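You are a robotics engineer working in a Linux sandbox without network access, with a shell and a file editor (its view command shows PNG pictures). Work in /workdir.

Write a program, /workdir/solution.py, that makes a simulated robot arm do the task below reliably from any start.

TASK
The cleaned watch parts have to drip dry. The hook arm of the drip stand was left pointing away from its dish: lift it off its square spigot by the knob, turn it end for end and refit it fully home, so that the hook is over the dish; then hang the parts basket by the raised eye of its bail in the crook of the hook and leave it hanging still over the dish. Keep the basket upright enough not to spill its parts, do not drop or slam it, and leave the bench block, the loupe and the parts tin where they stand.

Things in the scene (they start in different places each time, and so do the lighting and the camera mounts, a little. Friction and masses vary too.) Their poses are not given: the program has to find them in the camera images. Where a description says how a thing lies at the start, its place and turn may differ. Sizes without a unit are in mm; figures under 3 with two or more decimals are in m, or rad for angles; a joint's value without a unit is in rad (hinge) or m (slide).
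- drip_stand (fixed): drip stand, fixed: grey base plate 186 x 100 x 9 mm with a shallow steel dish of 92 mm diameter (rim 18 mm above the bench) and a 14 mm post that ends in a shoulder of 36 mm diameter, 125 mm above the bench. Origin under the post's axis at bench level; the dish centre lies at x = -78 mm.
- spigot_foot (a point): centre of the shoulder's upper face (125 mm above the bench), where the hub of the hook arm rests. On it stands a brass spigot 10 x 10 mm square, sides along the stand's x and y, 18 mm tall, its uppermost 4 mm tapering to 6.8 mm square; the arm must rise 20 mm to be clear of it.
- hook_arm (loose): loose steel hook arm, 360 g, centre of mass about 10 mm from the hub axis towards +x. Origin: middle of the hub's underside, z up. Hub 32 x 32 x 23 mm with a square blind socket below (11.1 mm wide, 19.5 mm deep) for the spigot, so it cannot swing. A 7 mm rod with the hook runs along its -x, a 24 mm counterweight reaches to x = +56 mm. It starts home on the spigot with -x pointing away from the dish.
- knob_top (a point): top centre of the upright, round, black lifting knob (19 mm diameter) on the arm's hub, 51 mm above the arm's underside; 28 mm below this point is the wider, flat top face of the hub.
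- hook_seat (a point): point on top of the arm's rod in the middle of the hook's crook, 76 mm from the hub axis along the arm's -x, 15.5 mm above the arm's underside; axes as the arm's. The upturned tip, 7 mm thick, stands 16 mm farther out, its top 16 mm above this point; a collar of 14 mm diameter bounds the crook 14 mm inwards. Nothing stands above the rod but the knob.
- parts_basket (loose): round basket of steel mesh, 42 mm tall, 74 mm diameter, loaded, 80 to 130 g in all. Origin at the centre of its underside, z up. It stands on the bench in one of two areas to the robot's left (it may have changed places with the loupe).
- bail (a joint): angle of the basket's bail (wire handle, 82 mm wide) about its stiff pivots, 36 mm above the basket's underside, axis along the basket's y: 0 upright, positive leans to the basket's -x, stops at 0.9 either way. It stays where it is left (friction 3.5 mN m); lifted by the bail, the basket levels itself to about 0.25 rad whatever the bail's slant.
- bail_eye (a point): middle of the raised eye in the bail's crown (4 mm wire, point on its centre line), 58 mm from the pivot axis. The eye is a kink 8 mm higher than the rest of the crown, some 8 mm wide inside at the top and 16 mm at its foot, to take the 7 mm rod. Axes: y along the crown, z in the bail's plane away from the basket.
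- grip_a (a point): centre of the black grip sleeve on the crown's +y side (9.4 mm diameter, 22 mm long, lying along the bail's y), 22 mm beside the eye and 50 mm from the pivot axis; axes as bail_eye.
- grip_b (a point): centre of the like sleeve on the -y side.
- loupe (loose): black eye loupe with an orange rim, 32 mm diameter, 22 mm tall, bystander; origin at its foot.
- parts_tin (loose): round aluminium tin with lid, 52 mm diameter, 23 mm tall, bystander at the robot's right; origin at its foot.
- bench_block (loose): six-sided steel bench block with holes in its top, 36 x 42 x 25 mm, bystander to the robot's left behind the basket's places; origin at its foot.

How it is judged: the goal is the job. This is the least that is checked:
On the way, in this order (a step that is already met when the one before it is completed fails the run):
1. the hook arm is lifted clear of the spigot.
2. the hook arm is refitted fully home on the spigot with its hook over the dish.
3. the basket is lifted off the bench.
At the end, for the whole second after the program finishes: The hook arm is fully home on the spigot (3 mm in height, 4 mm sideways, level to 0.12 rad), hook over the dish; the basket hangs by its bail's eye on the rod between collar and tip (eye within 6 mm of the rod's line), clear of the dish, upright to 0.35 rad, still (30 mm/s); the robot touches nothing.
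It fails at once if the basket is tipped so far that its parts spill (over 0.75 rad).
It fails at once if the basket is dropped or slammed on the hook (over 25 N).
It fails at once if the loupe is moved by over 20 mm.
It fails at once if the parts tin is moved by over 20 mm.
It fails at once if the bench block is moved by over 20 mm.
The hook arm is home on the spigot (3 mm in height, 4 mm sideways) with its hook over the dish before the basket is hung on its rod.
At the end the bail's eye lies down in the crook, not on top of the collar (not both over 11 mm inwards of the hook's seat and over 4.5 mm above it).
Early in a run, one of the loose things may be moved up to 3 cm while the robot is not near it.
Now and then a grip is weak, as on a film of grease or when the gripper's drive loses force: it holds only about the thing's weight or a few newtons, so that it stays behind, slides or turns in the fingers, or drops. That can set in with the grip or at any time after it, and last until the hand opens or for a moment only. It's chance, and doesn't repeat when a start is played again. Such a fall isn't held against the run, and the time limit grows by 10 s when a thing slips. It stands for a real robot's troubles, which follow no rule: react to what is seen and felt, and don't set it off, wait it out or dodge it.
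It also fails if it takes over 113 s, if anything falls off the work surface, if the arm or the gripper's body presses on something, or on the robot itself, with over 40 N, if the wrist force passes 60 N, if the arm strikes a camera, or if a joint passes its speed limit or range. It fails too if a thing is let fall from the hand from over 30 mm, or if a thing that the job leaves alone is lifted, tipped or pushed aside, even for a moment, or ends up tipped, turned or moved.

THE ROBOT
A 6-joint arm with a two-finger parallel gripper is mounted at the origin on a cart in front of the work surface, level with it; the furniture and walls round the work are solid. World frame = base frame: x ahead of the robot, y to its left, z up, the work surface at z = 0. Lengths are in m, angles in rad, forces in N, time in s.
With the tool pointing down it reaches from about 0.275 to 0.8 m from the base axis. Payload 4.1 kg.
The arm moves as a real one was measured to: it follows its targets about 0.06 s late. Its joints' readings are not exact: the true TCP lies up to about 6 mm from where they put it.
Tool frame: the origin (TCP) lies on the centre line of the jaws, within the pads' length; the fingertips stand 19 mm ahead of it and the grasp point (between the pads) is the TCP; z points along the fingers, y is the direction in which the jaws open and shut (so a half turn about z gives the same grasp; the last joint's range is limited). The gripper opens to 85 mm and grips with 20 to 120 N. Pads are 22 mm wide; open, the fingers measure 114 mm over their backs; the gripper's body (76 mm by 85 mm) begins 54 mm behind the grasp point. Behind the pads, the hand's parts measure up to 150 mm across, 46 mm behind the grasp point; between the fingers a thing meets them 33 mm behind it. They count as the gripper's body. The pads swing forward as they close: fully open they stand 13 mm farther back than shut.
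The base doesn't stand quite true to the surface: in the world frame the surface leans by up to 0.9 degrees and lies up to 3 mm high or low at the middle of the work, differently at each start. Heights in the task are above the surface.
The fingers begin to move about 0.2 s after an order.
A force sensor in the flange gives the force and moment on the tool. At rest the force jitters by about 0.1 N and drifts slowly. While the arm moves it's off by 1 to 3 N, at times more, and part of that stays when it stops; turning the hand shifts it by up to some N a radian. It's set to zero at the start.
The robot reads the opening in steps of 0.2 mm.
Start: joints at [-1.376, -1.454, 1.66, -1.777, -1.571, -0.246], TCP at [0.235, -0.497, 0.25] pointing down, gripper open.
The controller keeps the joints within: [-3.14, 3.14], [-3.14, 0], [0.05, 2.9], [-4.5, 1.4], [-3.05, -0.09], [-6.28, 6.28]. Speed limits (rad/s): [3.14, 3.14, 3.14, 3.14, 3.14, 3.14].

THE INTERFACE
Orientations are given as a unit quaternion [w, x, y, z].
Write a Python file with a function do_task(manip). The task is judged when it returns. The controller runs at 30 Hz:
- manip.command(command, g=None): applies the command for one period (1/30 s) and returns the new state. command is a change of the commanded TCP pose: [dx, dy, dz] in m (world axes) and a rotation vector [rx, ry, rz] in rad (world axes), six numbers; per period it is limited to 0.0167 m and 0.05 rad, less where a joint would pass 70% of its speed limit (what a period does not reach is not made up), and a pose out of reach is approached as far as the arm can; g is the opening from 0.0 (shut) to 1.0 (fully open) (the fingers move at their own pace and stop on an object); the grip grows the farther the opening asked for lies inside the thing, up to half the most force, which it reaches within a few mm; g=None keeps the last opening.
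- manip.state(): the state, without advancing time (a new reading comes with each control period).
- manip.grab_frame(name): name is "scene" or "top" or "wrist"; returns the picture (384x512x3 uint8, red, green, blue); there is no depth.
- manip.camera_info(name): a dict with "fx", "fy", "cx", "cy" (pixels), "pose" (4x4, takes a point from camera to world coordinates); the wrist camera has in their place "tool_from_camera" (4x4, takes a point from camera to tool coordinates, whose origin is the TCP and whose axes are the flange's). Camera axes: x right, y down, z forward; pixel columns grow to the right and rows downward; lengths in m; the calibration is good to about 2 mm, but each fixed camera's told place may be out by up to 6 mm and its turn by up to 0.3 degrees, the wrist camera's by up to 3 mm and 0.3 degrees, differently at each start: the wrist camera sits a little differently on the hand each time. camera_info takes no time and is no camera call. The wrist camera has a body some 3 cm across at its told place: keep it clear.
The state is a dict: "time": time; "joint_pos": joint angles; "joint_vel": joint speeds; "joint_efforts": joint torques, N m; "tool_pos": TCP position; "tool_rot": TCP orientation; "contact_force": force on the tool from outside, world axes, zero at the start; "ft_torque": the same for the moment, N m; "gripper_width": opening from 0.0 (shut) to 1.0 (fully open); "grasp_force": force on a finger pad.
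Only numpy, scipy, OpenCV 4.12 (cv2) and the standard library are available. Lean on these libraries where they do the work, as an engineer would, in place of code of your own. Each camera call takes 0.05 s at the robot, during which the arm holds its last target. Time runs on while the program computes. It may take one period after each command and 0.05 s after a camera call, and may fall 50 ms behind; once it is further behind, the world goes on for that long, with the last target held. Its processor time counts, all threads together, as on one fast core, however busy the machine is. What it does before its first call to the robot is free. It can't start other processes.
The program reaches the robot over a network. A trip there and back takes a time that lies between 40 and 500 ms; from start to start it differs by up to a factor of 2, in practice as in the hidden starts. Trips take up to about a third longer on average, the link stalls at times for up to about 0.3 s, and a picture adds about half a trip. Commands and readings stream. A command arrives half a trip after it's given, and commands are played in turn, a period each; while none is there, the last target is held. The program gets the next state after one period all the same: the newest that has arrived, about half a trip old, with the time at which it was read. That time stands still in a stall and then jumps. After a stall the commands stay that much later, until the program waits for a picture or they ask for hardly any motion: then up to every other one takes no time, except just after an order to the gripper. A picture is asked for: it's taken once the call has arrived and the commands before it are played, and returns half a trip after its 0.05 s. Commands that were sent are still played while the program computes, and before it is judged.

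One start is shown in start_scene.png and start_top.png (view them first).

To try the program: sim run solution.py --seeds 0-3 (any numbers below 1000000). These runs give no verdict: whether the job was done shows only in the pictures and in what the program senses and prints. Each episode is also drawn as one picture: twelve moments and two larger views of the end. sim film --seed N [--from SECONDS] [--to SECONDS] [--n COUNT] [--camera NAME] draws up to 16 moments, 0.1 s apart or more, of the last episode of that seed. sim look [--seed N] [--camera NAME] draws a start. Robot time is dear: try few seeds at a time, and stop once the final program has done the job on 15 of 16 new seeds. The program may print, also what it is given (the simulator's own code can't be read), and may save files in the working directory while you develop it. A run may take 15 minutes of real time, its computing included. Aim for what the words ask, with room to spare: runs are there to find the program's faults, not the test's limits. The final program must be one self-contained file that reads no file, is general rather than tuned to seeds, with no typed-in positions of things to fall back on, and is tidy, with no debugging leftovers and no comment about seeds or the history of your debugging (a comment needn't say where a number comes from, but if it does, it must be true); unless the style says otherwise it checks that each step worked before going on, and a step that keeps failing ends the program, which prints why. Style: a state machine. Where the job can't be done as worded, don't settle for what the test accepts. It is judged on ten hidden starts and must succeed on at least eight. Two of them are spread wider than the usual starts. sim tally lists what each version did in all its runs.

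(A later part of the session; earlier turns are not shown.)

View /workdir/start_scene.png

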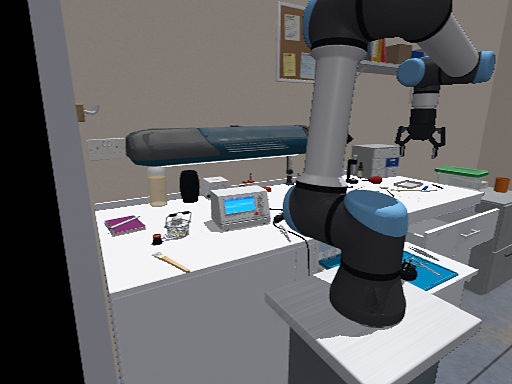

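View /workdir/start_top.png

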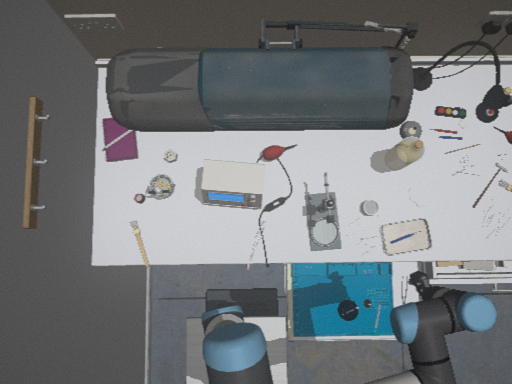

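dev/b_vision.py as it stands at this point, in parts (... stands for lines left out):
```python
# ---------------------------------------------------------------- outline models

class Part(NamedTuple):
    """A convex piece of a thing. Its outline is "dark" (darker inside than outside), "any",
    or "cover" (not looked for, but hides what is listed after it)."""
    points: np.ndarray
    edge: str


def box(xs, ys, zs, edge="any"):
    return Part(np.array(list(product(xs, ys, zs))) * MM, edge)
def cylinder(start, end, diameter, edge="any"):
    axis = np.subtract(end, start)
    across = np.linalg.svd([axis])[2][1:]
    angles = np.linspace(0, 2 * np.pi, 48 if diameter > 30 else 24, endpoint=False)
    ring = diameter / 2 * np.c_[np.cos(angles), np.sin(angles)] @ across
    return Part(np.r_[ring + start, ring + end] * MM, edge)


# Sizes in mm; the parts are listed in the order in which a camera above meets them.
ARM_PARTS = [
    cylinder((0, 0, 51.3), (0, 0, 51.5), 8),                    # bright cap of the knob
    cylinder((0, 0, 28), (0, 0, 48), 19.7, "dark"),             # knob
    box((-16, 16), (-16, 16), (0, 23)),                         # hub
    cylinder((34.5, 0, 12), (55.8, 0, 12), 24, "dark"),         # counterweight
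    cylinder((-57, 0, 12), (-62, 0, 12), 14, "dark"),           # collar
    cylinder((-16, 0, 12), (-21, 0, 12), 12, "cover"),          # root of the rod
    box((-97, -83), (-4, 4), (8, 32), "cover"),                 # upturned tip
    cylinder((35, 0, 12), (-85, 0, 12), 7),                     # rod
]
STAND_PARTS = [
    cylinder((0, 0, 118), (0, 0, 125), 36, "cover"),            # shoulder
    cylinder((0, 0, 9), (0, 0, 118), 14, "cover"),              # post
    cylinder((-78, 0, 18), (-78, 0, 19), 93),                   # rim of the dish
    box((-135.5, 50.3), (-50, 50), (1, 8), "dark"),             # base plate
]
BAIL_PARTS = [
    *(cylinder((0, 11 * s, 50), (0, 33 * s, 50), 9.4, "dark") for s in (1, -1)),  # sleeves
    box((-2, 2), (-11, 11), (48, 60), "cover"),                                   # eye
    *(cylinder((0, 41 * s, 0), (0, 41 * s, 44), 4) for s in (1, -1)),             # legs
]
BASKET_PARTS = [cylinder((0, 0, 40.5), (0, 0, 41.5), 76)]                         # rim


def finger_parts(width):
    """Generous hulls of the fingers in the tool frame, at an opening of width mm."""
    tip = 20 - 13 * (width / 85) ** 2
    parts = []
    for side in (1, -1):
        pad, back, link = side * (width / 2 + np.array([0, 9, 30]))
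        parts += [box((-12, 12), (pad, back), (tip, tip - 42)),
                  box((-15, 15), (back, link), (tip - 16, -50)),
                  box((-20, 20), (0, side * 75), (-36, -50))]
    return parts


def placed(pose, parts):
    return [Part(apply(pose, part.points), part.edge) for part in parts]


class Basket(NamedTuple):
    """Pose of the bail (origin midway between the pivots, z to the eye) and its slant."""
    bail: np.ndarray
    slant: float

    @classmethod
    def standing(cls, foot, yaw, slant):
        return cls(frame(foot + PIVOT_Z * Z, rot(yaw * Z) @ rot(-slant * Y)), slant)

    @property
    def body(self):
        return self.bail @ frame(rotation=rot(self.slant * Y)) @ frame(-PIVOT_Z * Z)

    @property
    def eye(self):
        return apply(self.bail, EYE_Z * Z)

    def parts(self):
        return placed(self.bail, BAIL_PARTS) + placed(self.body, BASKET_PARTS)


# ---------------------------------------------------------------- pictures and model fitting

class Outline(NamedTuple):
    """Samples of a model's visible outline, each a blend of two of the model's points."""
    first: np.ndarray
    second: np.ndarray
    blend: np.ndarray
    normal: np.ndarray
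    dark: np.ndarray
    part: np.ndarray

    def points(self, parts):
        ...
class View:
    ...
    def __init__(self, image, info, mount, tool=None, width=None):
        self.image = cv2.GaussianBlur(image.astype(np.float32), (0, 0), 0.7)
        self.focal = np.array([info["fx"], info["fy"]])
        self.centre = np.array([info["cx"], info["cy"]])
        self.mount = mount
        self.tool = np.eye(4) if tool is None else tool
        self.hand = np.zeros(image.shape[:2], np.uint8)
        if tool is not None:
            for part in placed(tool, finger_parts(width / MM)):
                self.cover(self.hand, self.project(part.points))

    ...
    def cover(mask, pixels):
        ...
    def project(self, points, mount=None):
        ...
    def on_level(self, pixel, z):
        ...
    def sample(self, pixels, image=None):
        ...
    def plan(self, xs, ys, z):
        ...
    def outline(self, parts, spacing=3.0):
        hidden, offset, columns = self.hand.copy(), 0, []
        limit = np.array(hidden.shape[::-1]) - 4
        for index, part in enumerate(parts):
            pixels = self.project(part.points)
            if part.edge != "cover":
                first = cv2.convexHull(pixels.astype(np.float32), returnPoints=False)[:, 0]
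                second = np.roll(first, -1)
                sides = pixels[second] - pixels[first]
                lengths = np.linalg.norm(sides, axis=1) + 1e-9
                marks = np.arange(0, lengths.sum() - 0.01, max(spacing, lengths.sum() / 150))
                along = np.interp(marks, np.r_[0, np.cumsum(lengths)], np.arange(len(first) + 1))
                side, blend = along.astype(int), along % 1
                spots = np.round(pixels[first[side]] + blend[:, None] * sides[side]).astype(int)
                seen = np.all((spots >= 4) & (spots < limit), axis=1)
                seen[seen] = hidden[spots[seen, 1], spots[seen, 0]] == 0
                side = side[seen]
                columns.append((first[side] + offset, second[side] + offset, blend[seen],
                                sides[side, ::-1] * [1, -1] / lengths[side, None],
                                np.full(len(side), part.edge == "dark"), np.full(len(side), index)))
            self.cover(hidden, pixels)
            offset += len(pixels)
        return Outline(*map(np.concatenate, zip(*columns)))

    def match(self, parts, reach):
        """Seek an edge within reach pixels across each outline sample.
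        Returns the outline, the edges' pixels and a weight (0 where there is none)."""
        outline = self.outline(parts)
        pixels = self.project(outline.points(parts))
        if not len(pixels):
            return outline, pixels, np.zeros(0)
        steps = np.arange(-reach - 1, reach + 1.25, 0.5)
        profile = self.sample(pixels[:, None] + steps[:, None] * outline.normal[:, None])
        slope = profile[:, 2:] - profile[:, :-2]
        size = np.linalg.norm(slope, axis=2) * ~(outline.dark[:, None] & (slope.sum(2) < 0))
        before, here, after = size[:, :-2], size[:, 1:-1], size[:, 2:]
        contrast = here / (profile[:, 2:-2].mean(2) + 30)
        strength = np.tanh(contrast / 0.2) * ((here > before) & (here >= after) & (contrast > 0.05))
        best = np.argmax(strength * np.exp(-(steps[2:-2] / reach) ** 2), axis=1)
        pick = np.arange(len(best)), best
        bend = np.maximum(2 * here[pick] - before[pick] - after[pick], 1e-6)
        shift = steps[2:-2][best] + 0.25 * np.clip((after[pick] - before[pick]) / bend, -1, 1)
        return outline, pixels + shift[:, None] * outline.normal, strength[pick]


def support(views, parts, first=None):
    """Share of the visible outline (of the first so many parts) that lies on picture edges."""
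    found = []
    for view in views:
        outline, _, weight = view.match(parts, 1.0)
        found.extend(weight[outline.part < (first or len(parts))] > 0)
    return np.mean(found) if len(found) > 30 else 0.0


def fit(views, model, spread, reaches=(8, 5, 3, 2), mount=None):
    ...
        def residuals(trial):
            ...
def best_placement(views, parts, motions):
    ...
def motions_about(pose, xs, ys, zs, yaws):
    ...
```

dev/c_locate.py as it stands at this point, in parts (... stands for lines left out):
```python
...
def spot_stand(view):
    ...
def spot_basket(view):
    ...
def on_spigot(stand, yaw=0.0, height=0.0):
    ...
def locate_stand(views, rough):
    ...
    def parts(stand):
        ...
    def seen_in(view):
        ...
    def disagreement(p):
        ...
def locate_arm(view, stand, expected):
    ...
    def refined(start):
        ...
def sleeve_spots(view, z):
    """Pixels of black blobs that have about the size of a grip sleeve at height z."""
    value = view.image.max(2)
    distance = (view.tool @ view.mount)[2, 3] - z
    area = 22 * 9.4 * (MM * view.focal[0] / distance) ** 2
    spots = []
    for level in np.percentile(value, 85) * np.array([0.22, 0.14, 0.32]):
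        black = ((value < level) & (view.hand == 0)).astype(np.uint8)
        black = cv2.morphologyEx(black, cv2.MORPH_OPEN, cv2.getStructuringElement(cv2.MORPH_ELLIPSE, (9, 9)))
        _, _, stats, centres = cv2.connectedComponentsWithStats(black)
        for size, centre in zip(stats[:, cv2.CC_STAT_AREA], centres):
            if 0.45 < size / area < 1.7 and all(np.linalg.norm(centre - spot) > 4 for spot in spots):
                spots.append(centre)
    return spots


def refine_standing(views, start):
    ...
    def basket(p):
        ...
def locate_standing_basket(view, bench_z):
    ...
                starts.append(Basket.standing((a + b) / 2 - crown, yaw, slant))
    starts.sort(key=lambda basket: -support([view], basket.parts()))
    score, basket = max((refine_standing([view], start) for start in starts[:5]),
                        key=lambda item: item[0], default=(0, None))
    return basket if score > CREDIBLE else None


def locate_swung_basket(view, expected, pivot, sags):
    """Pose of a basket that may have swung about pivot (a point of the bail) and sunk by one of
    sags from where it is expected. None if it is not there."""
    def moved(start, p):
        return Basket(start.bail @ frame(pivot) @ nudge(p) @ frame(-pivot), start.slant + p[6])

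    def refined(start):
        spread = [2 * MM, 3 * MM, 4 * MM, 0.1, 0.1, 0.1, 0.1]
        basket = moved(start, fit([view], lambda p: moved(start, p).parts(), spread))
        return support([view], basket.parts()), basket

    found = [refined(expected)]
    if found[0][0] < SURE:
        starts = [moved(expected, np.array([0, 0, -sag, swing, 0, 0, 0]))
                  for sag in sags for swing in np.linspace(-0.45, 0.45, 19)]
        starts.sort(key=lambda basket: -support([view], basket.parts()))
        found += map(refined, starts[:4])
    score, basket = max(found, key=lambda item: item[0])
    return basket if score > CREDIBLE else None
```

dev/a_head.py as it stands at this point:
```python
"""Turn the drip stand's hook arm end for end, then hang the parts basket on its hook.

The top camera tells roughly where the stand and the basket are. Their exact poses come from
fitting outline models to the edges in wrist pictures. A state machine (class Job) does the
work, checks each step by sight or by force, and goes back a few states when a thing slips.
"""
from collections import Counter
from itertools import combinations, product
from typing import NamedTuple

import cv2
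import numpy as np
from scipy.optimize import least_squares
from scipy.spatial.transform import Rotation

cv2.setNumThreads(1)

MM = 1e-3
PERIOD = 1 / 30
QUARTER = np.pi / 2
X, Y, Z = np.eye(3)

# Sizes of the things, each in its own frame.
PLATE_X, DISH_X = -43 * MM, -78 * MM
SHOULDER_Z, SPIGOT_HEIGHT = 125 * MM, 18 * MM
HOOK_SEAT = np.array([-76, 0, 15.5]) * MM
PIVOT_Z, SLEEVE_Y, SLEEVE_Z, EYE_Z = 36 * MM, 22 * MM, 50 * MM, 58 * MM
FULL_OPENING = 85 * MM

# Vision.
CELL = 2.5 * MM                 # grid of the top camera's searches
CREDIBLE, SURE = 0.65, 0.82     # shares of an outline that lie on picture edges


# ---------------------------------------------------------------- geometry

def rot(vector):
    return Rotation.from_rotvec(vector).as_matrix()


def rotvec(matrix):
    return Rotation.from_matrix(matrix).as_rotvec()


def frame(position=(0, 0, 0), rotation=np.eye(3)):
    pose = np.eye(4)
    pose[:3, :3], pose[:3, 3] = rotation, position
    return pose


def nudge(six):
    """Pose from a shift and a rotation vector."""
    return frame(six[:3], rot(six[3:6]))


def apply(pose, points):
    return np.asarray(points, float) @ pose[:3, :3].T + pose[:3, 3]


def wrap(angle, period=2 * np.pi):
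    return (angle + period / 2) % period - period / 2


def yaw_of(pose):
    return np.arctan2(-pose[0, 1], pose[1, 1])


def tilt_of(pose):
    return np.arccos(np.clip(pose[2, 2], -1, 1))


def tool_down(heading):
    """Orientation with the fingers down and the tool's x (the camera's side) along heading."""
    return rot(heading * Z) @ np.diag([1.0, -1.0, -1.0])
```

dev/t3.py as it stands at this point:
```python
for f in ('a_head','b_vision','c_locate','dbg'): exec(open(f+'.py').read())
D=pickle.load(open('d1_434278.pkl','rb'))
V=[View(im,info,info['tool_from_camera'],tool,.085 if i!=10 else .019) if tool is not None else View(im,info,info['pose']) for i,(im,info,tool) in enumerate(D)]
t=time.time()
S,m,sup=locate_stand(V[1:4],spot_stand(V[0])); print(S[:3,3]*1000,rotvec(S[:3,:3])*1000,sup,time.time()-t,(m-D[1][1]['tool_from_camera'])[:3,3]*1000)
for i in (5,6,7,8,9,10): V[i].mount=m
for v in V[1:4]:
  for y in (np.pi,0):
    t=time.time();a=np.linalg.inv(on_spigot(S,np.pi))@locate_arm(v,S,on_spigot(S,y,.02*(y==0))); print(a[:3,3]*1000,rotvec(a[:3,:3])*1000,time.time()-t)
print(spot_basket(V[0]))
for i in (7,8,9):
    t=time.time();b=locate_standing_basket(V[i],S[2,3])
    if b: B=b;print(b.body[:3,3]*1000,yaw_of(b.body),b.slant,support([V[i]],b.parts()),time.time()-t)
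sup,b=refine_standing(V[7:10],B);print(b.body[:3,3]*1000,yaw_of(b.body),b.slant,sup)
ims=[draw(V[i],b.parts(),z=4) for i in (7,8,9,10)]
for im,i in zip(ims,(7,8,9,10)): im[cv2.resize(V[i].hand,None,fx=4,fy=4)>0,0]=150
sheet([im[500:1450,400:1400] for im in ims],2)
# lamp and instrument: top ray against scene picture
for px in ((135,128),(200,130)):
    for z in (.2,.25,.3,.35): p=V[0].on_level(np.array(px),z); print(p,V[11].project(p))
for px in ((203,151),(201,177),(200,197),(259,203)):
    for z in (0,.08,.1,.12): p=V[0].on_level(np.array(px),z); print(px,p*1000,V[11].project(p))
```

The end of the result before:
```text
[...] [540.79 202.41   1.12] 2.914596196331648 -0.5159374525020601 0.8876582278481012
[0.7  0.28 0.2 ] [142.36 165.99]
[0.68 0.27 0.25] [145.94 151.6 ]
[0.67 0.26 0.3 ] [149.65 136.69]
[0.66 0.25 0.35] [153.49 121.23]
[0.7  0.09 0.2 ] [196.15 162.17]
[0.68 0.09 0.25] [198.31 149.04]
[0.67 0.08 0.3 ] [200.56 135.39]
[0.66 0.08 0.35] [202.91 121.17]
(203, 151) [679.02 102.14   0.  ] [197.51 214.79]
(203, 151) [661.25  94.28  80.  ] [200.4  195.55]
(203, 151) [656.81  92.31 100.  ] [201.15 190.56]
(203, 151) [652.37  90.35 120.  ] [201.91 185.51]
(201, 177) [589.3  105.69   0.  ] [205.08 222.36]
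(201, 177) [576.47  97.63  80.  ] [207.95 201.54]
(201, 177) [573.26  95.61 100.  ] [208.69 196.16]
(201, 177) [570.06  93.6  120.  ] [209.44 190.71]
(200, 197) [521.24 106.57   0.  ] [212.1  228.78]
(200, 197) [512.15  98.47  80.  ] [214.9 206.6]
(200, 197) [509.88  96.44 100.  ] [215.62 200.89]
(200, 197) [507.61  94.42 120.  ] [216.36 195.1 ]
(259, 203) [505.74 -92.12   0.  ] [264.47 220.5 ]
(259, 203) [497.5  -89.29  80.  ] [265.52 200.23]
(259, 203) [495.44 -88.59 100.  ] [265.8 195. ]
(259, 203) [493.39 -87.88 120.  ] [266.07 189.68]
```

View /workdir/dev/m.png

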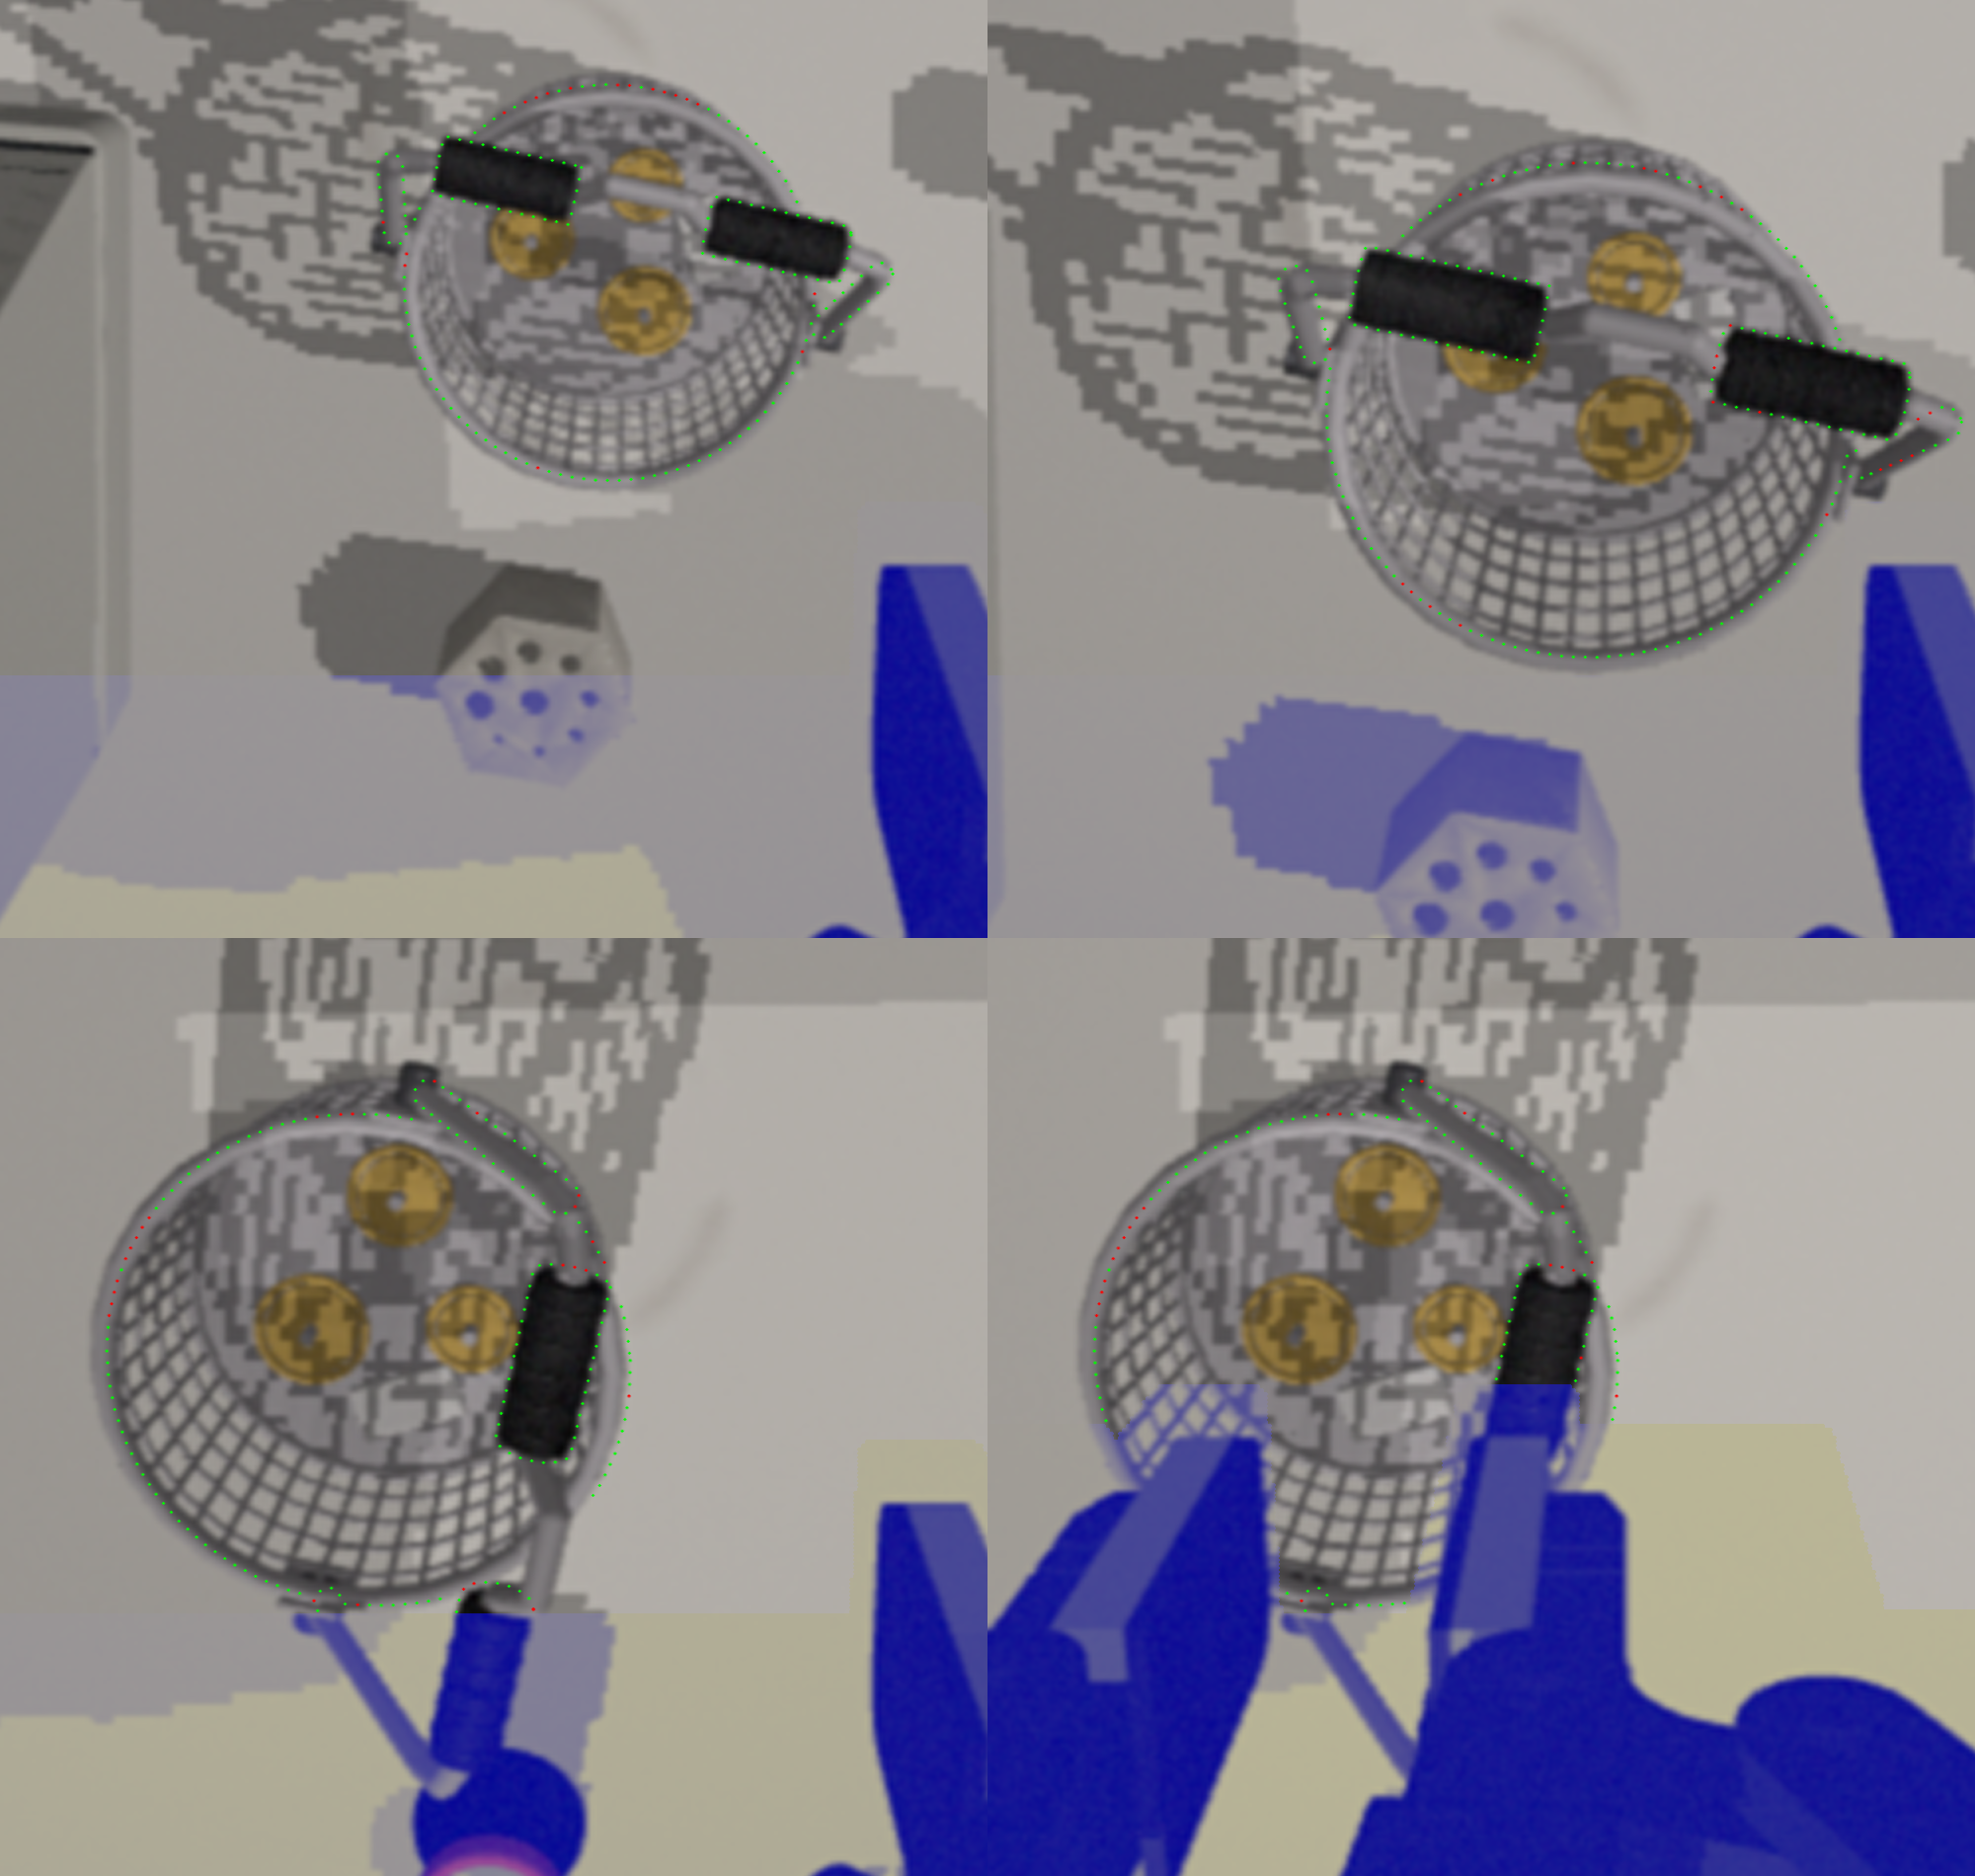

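```bash
cd /workdir/dev; python3 - <<'E'
s=open('b_vision.py').read()
s=s.replace('''Its outline is "dark" (darker inside than outside), "any",
    or "cover" (not looked for, but hides what is listed after it)."""''','''Its outline is "black" (inside), "dark" (darker inside than
    outside), "any", or "cover" (not looked for, but hides what is listed after it)."""''')
s=s.replace('9.4, "dark") for s in (1, -1)),  # sleeves','9.4, "black") for s in (1, -1)),  # sleeves')
s=s.replace('''"cover"),                                   # eye''','''"cover"),                                    # eye''').replace("(1, -1)),             # legs","(1, -1)),              # legs")
s=s.replace('''BASKET_PARTS = [cylinder((0, 0, 40.5), (0, 0, 41.5), 76)]                         # rim''','''BASKET_PARTS = [cylinder((0, 0, 41.9), (0, 0, 42), d) for d in (70.8, 77.2)]       # edges of the rim''')
s=s.replace('''        pad, back, link = side * (width / 2 + np.array([0, 9, 30]))
        parts += [box((-12, 12), (pad, back), (tip, tip - 42)),
                  box((-15, 15), (back, link), (tip - 16, -50)),
                  box((-20, 20), (0, side * 75), (-36, -50))]''','''        pad, back, link = side * (width / 2 + np.array([0, 8, 15]))
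        parts += [box((-11.5, 11.5), (pad, back), (tip, tip - 40)),
                  box((-14, 14), (back, link), (tip - 20, -45)),
                  box((-19, 19), (side * width / 4, side * 70), (-45, -55))]''').replace("tip = 20 -","tip = 19 -").replace("Generous hulls","Hulls")
s=s.replace('''    dark: np.ndarray
    part: np.ndarray
''','''    dark: np.ndarray
    black: np.ndarray
''').replace("for index, part in enumerate(parts):","for part in parts:")
s=s.replace('''np.full(len(side), part.edge == "dark"), np.full(len(side), index)))''','''np.full(len(side), part.edge != "any"),
                                np.full(len(side), part.edge == "black")))''')
s=s.replace('''        self.focal =''','''        self.white = np.percentile(image[::4, ::4].max(2), 90)
        self.focal =''')
s=s.replace('''        strength = np.tanh(contrast / 0.2) * ((here > before) & (here >= after) & (contrast > 0.05))
''','''        valid = (here > before) & (here >= after) & (contrast > 0.05)
        inside, outside = profile[:, :-4].mean(2), profile[:, 4:].mean(2)
        valid &= ~outline.black[:, None] | (inside < np.minimum(0.35 * self.white, 0.7 * outside))
        strength = np.tanh(contrast / 0.2) * valid * np.where(outline.black, 1.5, 1)[:, None]
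''')
a=s.index("def support"); b=s.index("def fit")
s=s[:a]+'''def support(views, parts):
    """Share of the visible outline that lies on picture edges; black parts count for more."""
    found, worth = [], []
    for view in views:
        outline, _, weight = view.match(parts, 1.0)
        found.extend(weight > 0)
        worth.extend(np.where(outline.black, 5, 1))
    return np.average(found, weights=worth) if len(found) > 30 else 0.0


'''+s[b:]
open('b_vision.py','w').write(s)
s=open('c_locate.py').read().replace("np.percentile(value, 85) *","view.white *")
open('c_locate.py','w').write(s)
s=open('t3.py').read()
s=s[:s.index("# lamp")]+'''
def P(p):
    body = b.body @ frame(PIVOT_Z * Z) @ nudge(p)
    k=Basket(body @ frame(rotation=rot(-(b.slant + p[6]) * Y)), b.slant + p[6]); d=p[7:]
    return placed(k.bail,[*(cylinder((0, (11+d[3]) * s, 50), (0, (33+d[4]) * s, 50), 9.4+d[5], "black") for s in (1, -1)),BAIL_PARTS[2],*(cylinder((0, (41+d[6]) * s, 0), (0, (41+d[7]) * s, 44), 4+d[8]) for s in (1, -1))])+placed(k.body,[cylinder((0,0,41.9+d[2]),(0,0,42+d[2]),x) for x in (70.8+d[0],77.2+d[1])])
p=fit(V[7:10],P,[5 * MM] * 3 + [0.01, 0.01, 0.1, 0.2]+[1]*9,(3,2,2,2)); print(p[:7]*1000,p[7:],support(V[7:10],P(p)))
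'''
open('t3.py','w').write(s)
E
OPENBLAS_NUM_THREADS=1 python3 t3.py
cat > d_robot.py <<'E'
# ---------------------------------------------------------------- the robot

class Failure(Exception):
    """The job cannot go on."""


class Robot:
    """Smooth, guarded motion and pictures on top of the streamed interface."""

    def __init__(self, manip):
        self.manip = manip
        self.state = manip.state()
        self.target = self.pose
        self.mount = np.array(manip.camera_info("wrist")["tool_from_camera"])

    @property
    def pose(self):
        rotation = Rotation.from_quat(np.roll(self.state["tool_rot"], -1))
        return frame(self.state["tool_pos"], rotation.as_matrix())

    @property
    def width(self):
        return self.state["gripper_width"] * FULL_OPENING

    @property
    def force(self):
        return np.array(self.state["contact_force"])

    def step(self, target=None, opening=None):
        target = self.target if target is None else target
        change = np.r_[target[:3, 3] - self.target[:3, 3], rotvec(target[:3, :3] @ self.target[:3, :3].T)]
        self.state = self.manip.command(change, None if opening is None else opening / FULL_OPENING)
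        self.target = target

    def wait(self, seconds, until=lambda: False):
        for _ in range(round(seconds / PERIOD)):
            self.step()
            if until():
                break

    def settle(self):
        """Wait until the readings, which come late, show the arm at rest on its target."""
        self.wait(1.2, lambda: np.allclose(self.pose, self.target, atol=5e-4)
                  and np.abs(self.state["joint_vel"]).max() < 0.01)

    def mean_force(self):
        readings = []
        for _ in range(4):
            self.step()
            readings.append(self.force)
        return np.mean(readings, axis=0)

    def move(self, *goals, speed=0.3, turn_rate=1.3, ramp=0.3, stop=lambda: False):
        """Pass smoothly through the goal poses. Returns False if stop() cut the move short."""
        strides = []
        for start, goal in zip((self.target,) + goals, goals):
            shift, turn = goal[:3, 3] - start[:3, 3], rotvec(goal[:3, :3] @ start[:3, :3].T)
            count = int(max(np.linalg.norm(shift) / speed, np.linalg.norm(turn) / turn_rate) / PERIOD) + 1
            strides += [np.r_[shift, turn] / count] * count
        window = np.hanning(round(ramp / PERIOD) + 2)[1:-1]
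        recent = np.zeros((len(window), 6))
        before, complete = self.force, True
        while strides or recent[:-1].any():
            recent = np.vstack([strides.pop(0) if strides else np.zeros(6), recent[:-1]])
            stride = window @ recent / window.sum()
            self.step(frame(self.target[:3, 3] + stride[:3], rot(stride[3:]) @ self.target[:3, :3]))
            if np.linalg.norm(self.force - before) > COLLISION_FORCE:
                self.step(self.pose)
                raise Failure("the hand ran into something")
            if complete and stop():
                strides, complete = [], False
        return complete

    def shift(self, vector, **options):
        return self.move(frame(vector) @ self.target, **options)

    def press(self, vector, free_force, limit, speed, lead):
        """Shift by vector until the force against the motion exceeds free_force by limit, and
        tell whether it did. The target stays within lead of the readings, however late they are."""
        start, length = self.target, np.linalg.norm(vector)
        direction, gone = vector / length, 0.0
        for _ in range(round((1 + 1.5 * length / lead) / PERIOD)):
            reached = (self.pose[:3, 3] - start[:3, 3]) @ direction
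            if (free_force - self.force) @ direction > limit:
                self.step(frame(reached * direction) @ start)
                return True
            if reached > length - 0.3 * MM:
                break
            gone = max(gone, min(gone + speed * PERIOD, reached + lead, length))
            self.step(frame(gone * direction) @ start)
        return False

    def open(self, opening):
        self.step(opening=opening)
        self.wait(2.0, lambda: abs(self.width - opening) < 1.5 * MM)

    def grip(self, size):
        """Close on a thing of the given size and tell whether it is between the pads."""
        self.step(opening=max(size - 8 * MM, 0))
        self.wait(2.0, lambda: self.width < size + 1.5 * MM)
        self.wait(0.3)
        return abs(self.width - size) < 3 * MM

    def look(self, camera="wrist"):
        """The picture is taken once the commands sent are played, so the tool is on its target."""
        info = self.manip.camera_info(camera)
        if camera != "wrist":
            return View(self.manip.grab_frame(camera), info, np.array(info["pose"]))
        self.wait(0.2)
        image = self.manip.grab_frame(camera)
        self.step()
        return View(image, info, self.mount, self.pose, self.width)


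E
python3 - <<'E'
s=open('a_head.py').read().replace("""picture edges
""","""picture edges

# Handling.
KNOB_SIZE, SLEEVE_SIZE = 19 * MM, 9.4 * MM
KNOB_OPENING, SLEEVE_OPENING = 38 * MM, 28 * MM
KNOB_GRIP_Z = 47 * MM           # TCP above the arm's underside: the fingertips just miss the hub
SLEEVE_DEPTH = 4 * MM           # a held sleeve lies this far ahead of the TCP
ARM_LIFT = 25 * MM              # clear of the spigot
ABOVE_KNOB_Z = 0.215            # TCP heights at which the fingers pass over the knob ...
ABOVE_BAIL_Z = 0.145            # ... and over a standing basket
CARRY_HEIGHT = 50 * MM          # the basket's underside passes over the bystanders
LANE_X = 0.42                   # lane along the bench's front, clear of its fixed furniture
THREAD_RISE, THREAD_RUN = 31 * MM, 45 * MM  # the eye starts this far above and beyond the seat
COLLISION_FORCE = 30.0
""")
open('a_head.py','w').write(s)
E
cat > e_job.py <<'E'
# ---------------------------------------------------------------- the state machine

class Job:
    """Each state is a method that acts, checks the result and returns the next state."""

    MOST_VISITS = 5

    def __init__(self, manip):
        self.robot = Robot(manip)
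        self.stand = self.arm = self.basket = None  # as last seen
        self.arm_goal = 0.0                         # yaw on the spigot that the arm is taken to
        self.held = None                            # the basket in the tool frame
        self.basket_place = None                    # where to look for the basket

    def run(self):
        state, visits = self.survey_stand, Counter()
        try:
            while state:
                visits[state.__name__] += 1
                if visits[state.__name__] > self.MOST_VISITS:
                    raise Failure(f"no success in {self.MOST_VISITS} tries")
                self.say(state.__name__)
                state = state()
            self.say("done: the basket hangs still on the hook, over the dish")
        except Failure as failure:
            self.say(f"giving up in {state.__name__}: {failure}")

    def say(self, text):
        print(f"{self.robot.state['time']:6.1f} s  {text}")

    def retry(self, reason, state):
        self.say(f"  {reason}")
        return state

    # ------------------------------------------------------------ the hook arm

    def see_arm(self, expected):
        """Update the arm's pose and return it relative to its goal on the spigot."""
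        for _ in range(2):
            self.arm = locate_arm(self.robot.look(), self.stand, expected)
            if self.arm is not None:
                return self.arm_on_spigot
        raise Failure("the hook arm is no longer to be seen on or over the spigot")

    @property
    def arm_on_spigot(self):
        return np.linalg.inv(on_spigot(self.stand)) @ self.arm

    def arm_is_home(self):
        seen = self.arm_on_spigot
        return np.linalg.norm(seen[:3, 3]) < 2.5 * MM and tilt_of(seen) < 0.08

    def carry_arm(self, goal, **options):
        """Move the hand so that the arm in it comes to the goal pose, then look at the arm."""
        in_hand = np.linalg.inv(self.robot.pose) @ self.arm
        self.robot.move(goal @ np.linalg.inv(in_hand), **options)
        return self.see_arm(self.robot.target @ in_hand)

    def survey_stand(self):
        """Pictures over half a turn of the hand give the stand's pose and calibrate the camera."""
        robot, views = self.robot, []
        rough = spot_stand(robot.look("top"))
        parked = robot.target
        for quarters in (1, 2, 3):
            robot.move(rough @ frame((-20 * MM, 0, ABOVE_KNOB_Z), tool_down(-quarters * QUARTER)))
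            views.append(robot.look())
        stand, mount, score = locate_stand(views, rough)
        if score < CREDIBLE:
            robot.move(views[1].tool, views[0].tool, parked)
            return self.retry("the stand was not recognised", self.survey_stand)
        self.stand, self.arm, robot.mount = stand, on_spigot(stand, np.pi), mount
        return self.grip_knob

    def grip_knob(self):
        """The jaws close along the rod, and the camera will swing round on the robot's side."""
        robot = self.robot
        quarters = round(-yaw_of(self.arm_on_spigot) / QUARTER) % 4
        heading = -QUARTER * (1 + (quarters if quarters < 3 else 0))
        grasp = frame(apply(self.arm, KNOB_GRIP_Z * Z), self.stand[:3, :3] @ tool_down(heading))
        robot.step(opening=KNOB_OPENING)
        robot.move(*self.swing_to(frame(40 * MM * Z) @ grasp))
        robot.move(grasp, speed=0.08)
        if not robot.grip(KNOB_SIZE):
            return self.retry("the knob is not between the pads", self.release_knob)
        self.see_arm(self.arm)
        return self.lift_arm

    def swing_to(self, goal):
        """Waypoints to goal that keep the camera on the robot's side while the hand turns."""
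        start = self.robot.target
        headings = [np.arctan2(pose[1, 0], pose[0, 0]) % (2 * np.pi) for pose in (start, goal)]
        return frame((start[:3, 3] + goal[:3, 3]) / 2, tool_down(np.mean(headings))), goal

    def lift_arm(self):
        rise = ARM_LIFT - self.arm_on_spigot[2, 3]
        seen = self.carry_arm(frame(rise * self.stand[:3, 2]) @ self.arm, speed=0.03)
        if seen[2, 3] < ARM_LIFT - 2.5 * MM:
            return self.retry("the arm slipped while being lifted", self.park_arm)
        return self.turn_arm

    def turn_arm(self):
        robot = self.robot
        loaded = robot.mean_force()
        in_hand = np.linalg.inv(robot.pose) @ self.arm
        yaw = wrap(yaw_of(self.arm_on_spigot) + QUARTER / 2) - QUARTER / 2
        self.arm_goal = 0.0
        robot.move(*(on_spigot(self.stand, share * yaw, ARM_LIFT) @ np.linalg.inv(in_hand)
                     for share in (0.75, 0.5, 0.25, 0)),
                   ramp=0.4, stop=lambda: robot.force[2] - loaded[2] > 2.5)
        seen = self.see_arm(robot.target @ in_hand)
        if seen[2, 3] < SPIGOT_HEIGHT + 2 * MM:
            return self.retry("the arm slipped while being turned", self.park_arm)
        if abs(yaw_of(seen)) > 0.3:
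            return self.retry("the arm is not yet round", self.turn_arm)
        return self.seat_arm

    def park_arm(self):
        """After a slip, the arm goes down on the spigot the nearest way, to be gripped anew."""
        self.arm_goal = QUARTER * round(yaw_of(self.arm_on_spigot) / QUARTER)
        return self.seat_arm

    def seat_arm(self):
        robot, down = self.robot, -self.stand[:3, 2]
        seen = self.arm_on_spigot
        for _ in range(3):
            aligned = np.linalg.norm(seen[:2, 3]) < 0.6 * MM and abs(wrap(yaw_of(seen) - self.arm_goal)) < 0.03
            if aligned or seen[2, 3] < SPIGOT_HEIGHT - 6 * MM:
                break
            seen = self.carry_arm(on_spigot(self.stand, self.arm_goal, seen[2, 3]), turn_rate=0.6)
        in_hand = np.linalg.inv(robot.pose) @ self.arm
        free = robot.mean_force()
        robot.press((max(seen[2, 3], 0) + 1.5 * MM) * down, free, 5.0, speed=0.015, lead=2.5 * MM)
        seen = self.see_arm(robot.target @ in_hand)
        if seen[2, 3] < 4 * MM:
            return self.release_knob
        self.carry_arm(frame((seen[2, 3] - ARM_LIFT) * down) @ self.arm, speed=0.03)
        return self.retry("the socket caught on the spigot", self.seat_arm)

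    def release_knob(self):
        robot = self.robot
        robot.open(KNOB_OPENING)
        robot.step(opening=60 * MM)
        robot.shift((self.stand[2, 3] + ABOVE_KNOB_Z - robot.target[2, 3]) * Z, speed=0.12)
        seen = self.see_arm(self.arm)
        if not self.arm_is_home() or abs(yaw_of(seen)) > 0.2:
            return self.retry("the arm is not home with its hook over the dish", self.grip_knob)
        return self.spot_basket

    # ------------------------------------------------------------ the basket

    def bench_z(self, place):
        normal, origin = self.stand[:3, 2], self.stand[:3, 3]
        return origin[2] - normal[:2] @ (place[:2] - origin[:2]) / normal[2]

    @staticmethod
    def sleeve_grasp(basket, slant=None):
        """Tool pose on the -y sleeve, with the eye towards the camera."""
        bail = basket.bail @ frame(rotation=rot((0 if slant is None else basket.slant - slant) * Y))
        return frame(apply(bail, HELD_SLEEVE) + SLEEVE_DEPTH * Z, tool_down(yaw_of(bail) + QUARTER))

    def basket_is_gone(self):
        return self.robot.width < SLEEVE_SIZE - 3 * MM

    def see_held_basket(self):
        """Update the basket's pose in the hand and tell whether it is there."""
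        view = self.robot.look()
        expected = Basket(view.tool @ self.held.bail, self.held.slant)
        seen = None if self.basket_is_gone() else locate_swung_basket(
            view, expected, HELD_SLEEVE, np.arange(0, 13, 4) * MM)
        if seen:
            self.basket, self.held = seen, Basket(np.linalg.inv(view.tool) @ seen.bail, seen.slant)
        return seen is not None

    def eye_at(self, offset):
        """Tool pose that has the bail across the rod and its eye at offset from the hook's seat."""
        skew = np.arctan2(-self.held.bail[1, 1], self.held.bail[0, 1])
        rotation = tool_down(yaw_of(self.arm) - QUARTER - skew)
        return frame(apply(self.arm, HOOK_SEAT + offset) - rotation @ self.held.eye, rotation)

    def spot_basket(self):
        self.basket_place = spot_basket(self.robot.look("top"))
        return self.locate_basket

    def locate_basket(self):
        """One picture across the bail, a second from just above the grasp."""
        robot, place = self.robot, self.basket_place
        bench = self.bench_z(place)
        robot.step(opening=FULL_OPENING)
        robot.move(*self.swing_to(frame((*place[:2], bench + ABOVE_KNOB_Z), tool_down(-2.6))))
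        first = robot.look()
        basket = locate_standing_basket(first, bench)
        if basket is None:
            robot.move(*self.swing_to(self.stand @ frame((DISH_X, -0.15, ABOVE_KNOB_Z), tool_down(-np.pi))))
            return self.retry("no upright basket is to be seen there", self.spot_basket)
        if abs(wrap(yaw_of(basket.bail) + QUARTER + 2.2)) > QUARTER:
            basket = Basket(basket.bail @ frame(rotation=rot(np.pi * Z)), -basket.slant)
        above = self.sleeve_grasp(basket)
        above[2, 3] = basket.body[2, 3] + ABOVE_BAIL_Z
        robot.step(opening=60 * MM)
        robot.move(above)
        score, self.basket = refine_standing([first, robot.look()], basket)
        if score < CREDIBLE:
            return self.retry("the two pictures of the basket disagree", self.locate_basket)
        self.basket_place = self.basket.body[:3, 3]
        return self.grip_bail

    def grip_bail(self):
        """Stand the bail upright with the sleeve loose between the pads, then grip it."""
        robot, basket = self.robot, self.basket
        grasp = self.sleeve_grasp(basket)
        robot.step(opening=SLEEVE_OPENING)
        robot.move(frame(35 * MM * Z) @ grasp, grasp, speed=0.08)
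        robot.open(SLEEVE_SIZE + 5 * MM)
        robot.move(*(self.sleeve_grasp(basket, slant) for slant in np.linspace(basket.slant, 0, 6)[1:]),
                   speed=0.05)
        upright = basket.bail @ frame(rotation=rot(basket.slant * Y))
        self.held = Basket(np.linalg.inv(robot.target) @ upright, 0.0)
        if not robot.grip(SLEEVE_SIZE):
            return self.retry("the sleeve is not between the pads", self.let_go_of_basket)
        return self.lift_basket

    def lift_basket(self):
        robot = self.robot
        robot.shift(CARRY_HEIGHT * Z, speed=0.07, stop=self.basket_is_gone)
        if not self.see_held_basket():
            return self.retry("the basket did not come along", self.put_basket_down)
        sag = apply(self.held.bail, HELD_SLEEVE)[2] - SLEEVE_DEPTH
        if sag > 5 * MM or tilt_of(self.basket.bail) > 0.2:
            return self.retry("the bail slipped in the fingers", self.put_basket_down)
        return self.carry_basket

    def put_basket_down(self):
        robot = self.robot
        if not self.basket_is_gone():
            sleeve = apply(robot.target @ self.held.bail, HELD_SLEEVE)
            robot.shift((self.basket_place[2] + PIVOT_Z + SLEEVE_Z - sleeve[2]) * Z, speed=0.04, ramp=0.5)
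        return self.let_go_of_basket

    def let_go_of_basket(self):
        robot = self.robot
        robot.open(SLEEVE_OPENING)
        robot.shift((self.stand[2, 3] + ABOVE_KNOB_Z - robot.target[2, 3]) * Z, speed=0.2)
        return self.locate_basket

    def basket_fell(self):
        """Note where the basket is while it is held, and tell when it no longer is."""
        if not self.basket_is_gone():
            self.basket_place = apply(self.robot.pose, self.held.eye)
        return self.basket_is_gone()

    def carry_basket(self):
        """Out to the lane, along it, and up in front of the hook's tip."""
        robot = self.robot
        start, goal = robot.target, self.eye_at(THREAD_RISE * Z - THREAD_RUN * X)
        lane = min(LANE_X, goal[0, 3])
        out = frame((min(LANE_X, start[0, 3]), *start[1:3, 3]), start[:3, :3])
        along = frame((lane, goal[1, 3] + 0.12, start[2, 3]), goal[:3, :3])
        robot.move(out, along, goal, speed=0.2, turn_rate=0.8, ramp=0.5, stop=self.basket_fell)
        if self.see_held_basket() or self.see_held_basket():
            return self.hang_basket
        if self.basket_is_gone():
            return self.retry("the basket slipped from the fingers", self.let_go_of_basket)
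        raise Failure("the basket in the hand was not recognised")

    def hang_basket(self):
        """Pass the bail over the hook's tip and lower the eye until it is felt to rest on the rod."""
        robot = self.robot
        robot.move(self.eye_at(THREAD_RISE * Z - 30 * MM * X), self.eye_at(THREAD_RISE * Z),
                   self.eye_at(14 * MM * Z), speed=0.06, stop=self.basket_fell)
        if not self.see_held_basket() and self.basket_is_gone():
            return self.retry("the basket slipped from the fingers at the hook", self.release_basket)
        robot.move(self.eye_at(9 * MM * Z), speed=0.03)
        robot.settle()
        touched = robot.press(-11 * MM * Z, robot.mean_force(), 1.2, speed=0.01, lead=1.5 * MM)
        if not touched and not self.basket_is_gone():
            robot.move(self.eye_at(THREAD_RISE * Z), speed=0.06)
            self.see_held_basket()
            return self.retry("the eye did not meet the rod", self.hang_basket)
        return self.release_basket

    def release_basket(self):
        robot = self.robot
        robot.open(SLEEVE_OPENING)
        robot.shift((self.stand[2, 3] + ABOVE_KNOB_Z - robot.target[2, 3]) * Z, speed=0.12)
        robot.step(opening=FULL_OPENING)
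        robot.move(self.stand @ frame((-50 * MM, 0, ABOVE_KNOB_Z), tool_down(-QUARTER)))
        robot.open(FULL_OPENING)
        return self.check_result

    def check_result(self):
        """Watch the basket until it hangs still in the crook."""
        robot = self.robot
        bail = self.arm @ frame(HOOK_SEAT + (2 * MM - EYE_Z) * Z, rot(np.pi * Z))
        feet = []
        for _ in range(20):
            view = robot.look()
            basket = locate_swung_basket(view, Basket(bail, 0.0), EYE_Z * Z, [0])
            if basket is None:
                return self.retry("the basket is not on the hook", self.locate_basket)
            feet.append(basket.bail[:3, 3])
            if len(feet) >= 4 and np.ptp(feet[-4:], axis=0)[:2].max() < 1 * MM:
                return None
        raise Failure("the basket hangs on the hook but keeps swinging")


def do_task(manip):
    Job(manip).run()
E
sed -i 's/^FULL_OPENING = 85 \* MM/HELD_SLEEVE = np.array([0, -SLEEVE_Y, SLEEVE_Z])\nFULL_OPENING = 85 * MM/' a_head.py
cat > z_log.py <<'E'


# ---- development recorder
import pickle, traceback
_L = dict(states=[], views=[], fits=[])
def _f(a, k=1): return np.round(np.asarray(a) * k, 1)
_step = Robot.step
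def _s(self, target=None, opening=None):
    _step(self, target, opening); _L['states'].append((dict(self.state), self.target))
Robot.step = _s
_vi = View.__init__
def _v(self, image, info, mount, tool=None, width=None):
    _vi(self, image, info, mount, tool, width); self.id = len(_L['views']); _L['views'].append((image, info, mount, tool, width))
View.__init__ = _v
def _wrapfn(name, show):
    fn = globals()[name]
    def w(*a):
        r = fn(*a); v = a[0]
        if name != 'refine_standing' or len(v) > 1:
            ids = [x.id for x in v] if isinstance(v, list) else [v.id]
            plain = lambda x: ('B', x.bail, x.slant) if isinstance(x, Basket) else x
            rr = r[1] if name == 'refine_standing' else r
            _L['fits'].append((name, ids, [plain(x) for x in a[1:]], plain(rr)))
            print('            .', name[7:], ids, None if r is None else show(r, *a))
        return r
    globals()[name] = w
_b = lambda b, v: f"eye {_f(b.eye,1e3)} yaw {yaw_of(b.bail):.3f} up {np.round(b.bail[:2,2],2)} slant {b.slant:.2f} z0 {b.body[2,3]*1e3:.1f} sup {support(v,b.parts()):.2f}"
_wrapfn('locate_stand', lambda r, v, g: f"{_f(r[0][:3,3],1e3)} {_f(rotvec(r[0][:3,:3]),1e3)} rough {_f((g-r[0])[:2,3],1e3)} {yaw_of(g)-yaw_of(r[0]):.2f} cam {_f((r[1]-_L['views'][v[0].id][2])[:3,3],1e3)} sup {r[2]:.2f} seat {_f(apply(on_spigot(r[0]),HOOK_SEAT),1e3)}")
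def _a(r, v, s, e):
    a = np.linalg.inv(on_spigot(s)) @ r
    return f"{_f(a[:3,3],1e3)} yaw {yaw_of(a):.3f} up {np.round(a[:2,2],3)} sup {support([v],placed(r,ARM_PARTS)):.2f}"
_wrapfn('locate_arm', _a)
_wrapfn('locate_standing_basket', lambda r, v, *a: _b(r, [v]))
_wrapfn('locate_swung_basket', lambda r, v, *a: _b(r, [v]))
_wrapfn('refine_standing', lambda r, v, *a: _b(r[1], v))
def do_task(manip):
    tag = '%d' % (abs(manip.camera_info('top')['pose'][0, 3]) * 1e6)
    print('tag', tag)
    try: Job(manip).run()
    except Exception: print(traceback.format_exc())
    finally: pickle.dump(_L, open('dev/logs/%s.pkl' % tag, 'wb'))
E
mkdir -p logs; cat > build.sh <<'E'
cd /workdir/dev; cat a_head.py b_vision.py c_locate.py d_robot.py e_job.py > ../solution.py; cat ../solution.py z_log.py > run.py
E
sh build.sh
```

```text
[ 511.13 -298.57    6.13] [  -5.15   -2.96 -299.27] 0.928030303030303 0.4546947479248047 [ 0.87  0.17 -0.  ]
[-0.16  0.14 -0.26] [0.82 6.49 2.64] 0.022177696228027344
[-0.16  0.14 -0.26] [0.82 6.49 2.64] 0.2696869373321533
[ 0.23 -0.05  0.44] [ 0.36 -0.65  0.65] 0.019373416900634766
[ 0.23 -0.05  0.44] [ 0.36 -0.65  0.65] 0.25527524948120117
[-0.02  0.14  0.01] [ 6.61 -0.6   1.14] 0.019654273986816406
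[-0.02  0.14  0.01] [ 6.61 -0.6   1.14] 0.26141881942749023
[0.53 0.2  0.  ]
[542.33 203.41   2.39] 2.9201374442300327 -0.5492536637862252 0.9280575539568345 0.3849294185638428
[542.57 203.26   2.27] 2.9186149003297155 -0.5452227941420638 0.9201680672268907 0.2981255054473877
[542.57 203.15   2.14] 2.9181884683860706 -0.5469289335912769 0.8888888888888888
[ 0.28 -0.06 -0.12  1.67  0.73  0.34  7.17] [ 0.64 -0.49  0.47  0.29 -0.12 -0.04  0.14  0.16 -0.15] 0.90230179028133
```

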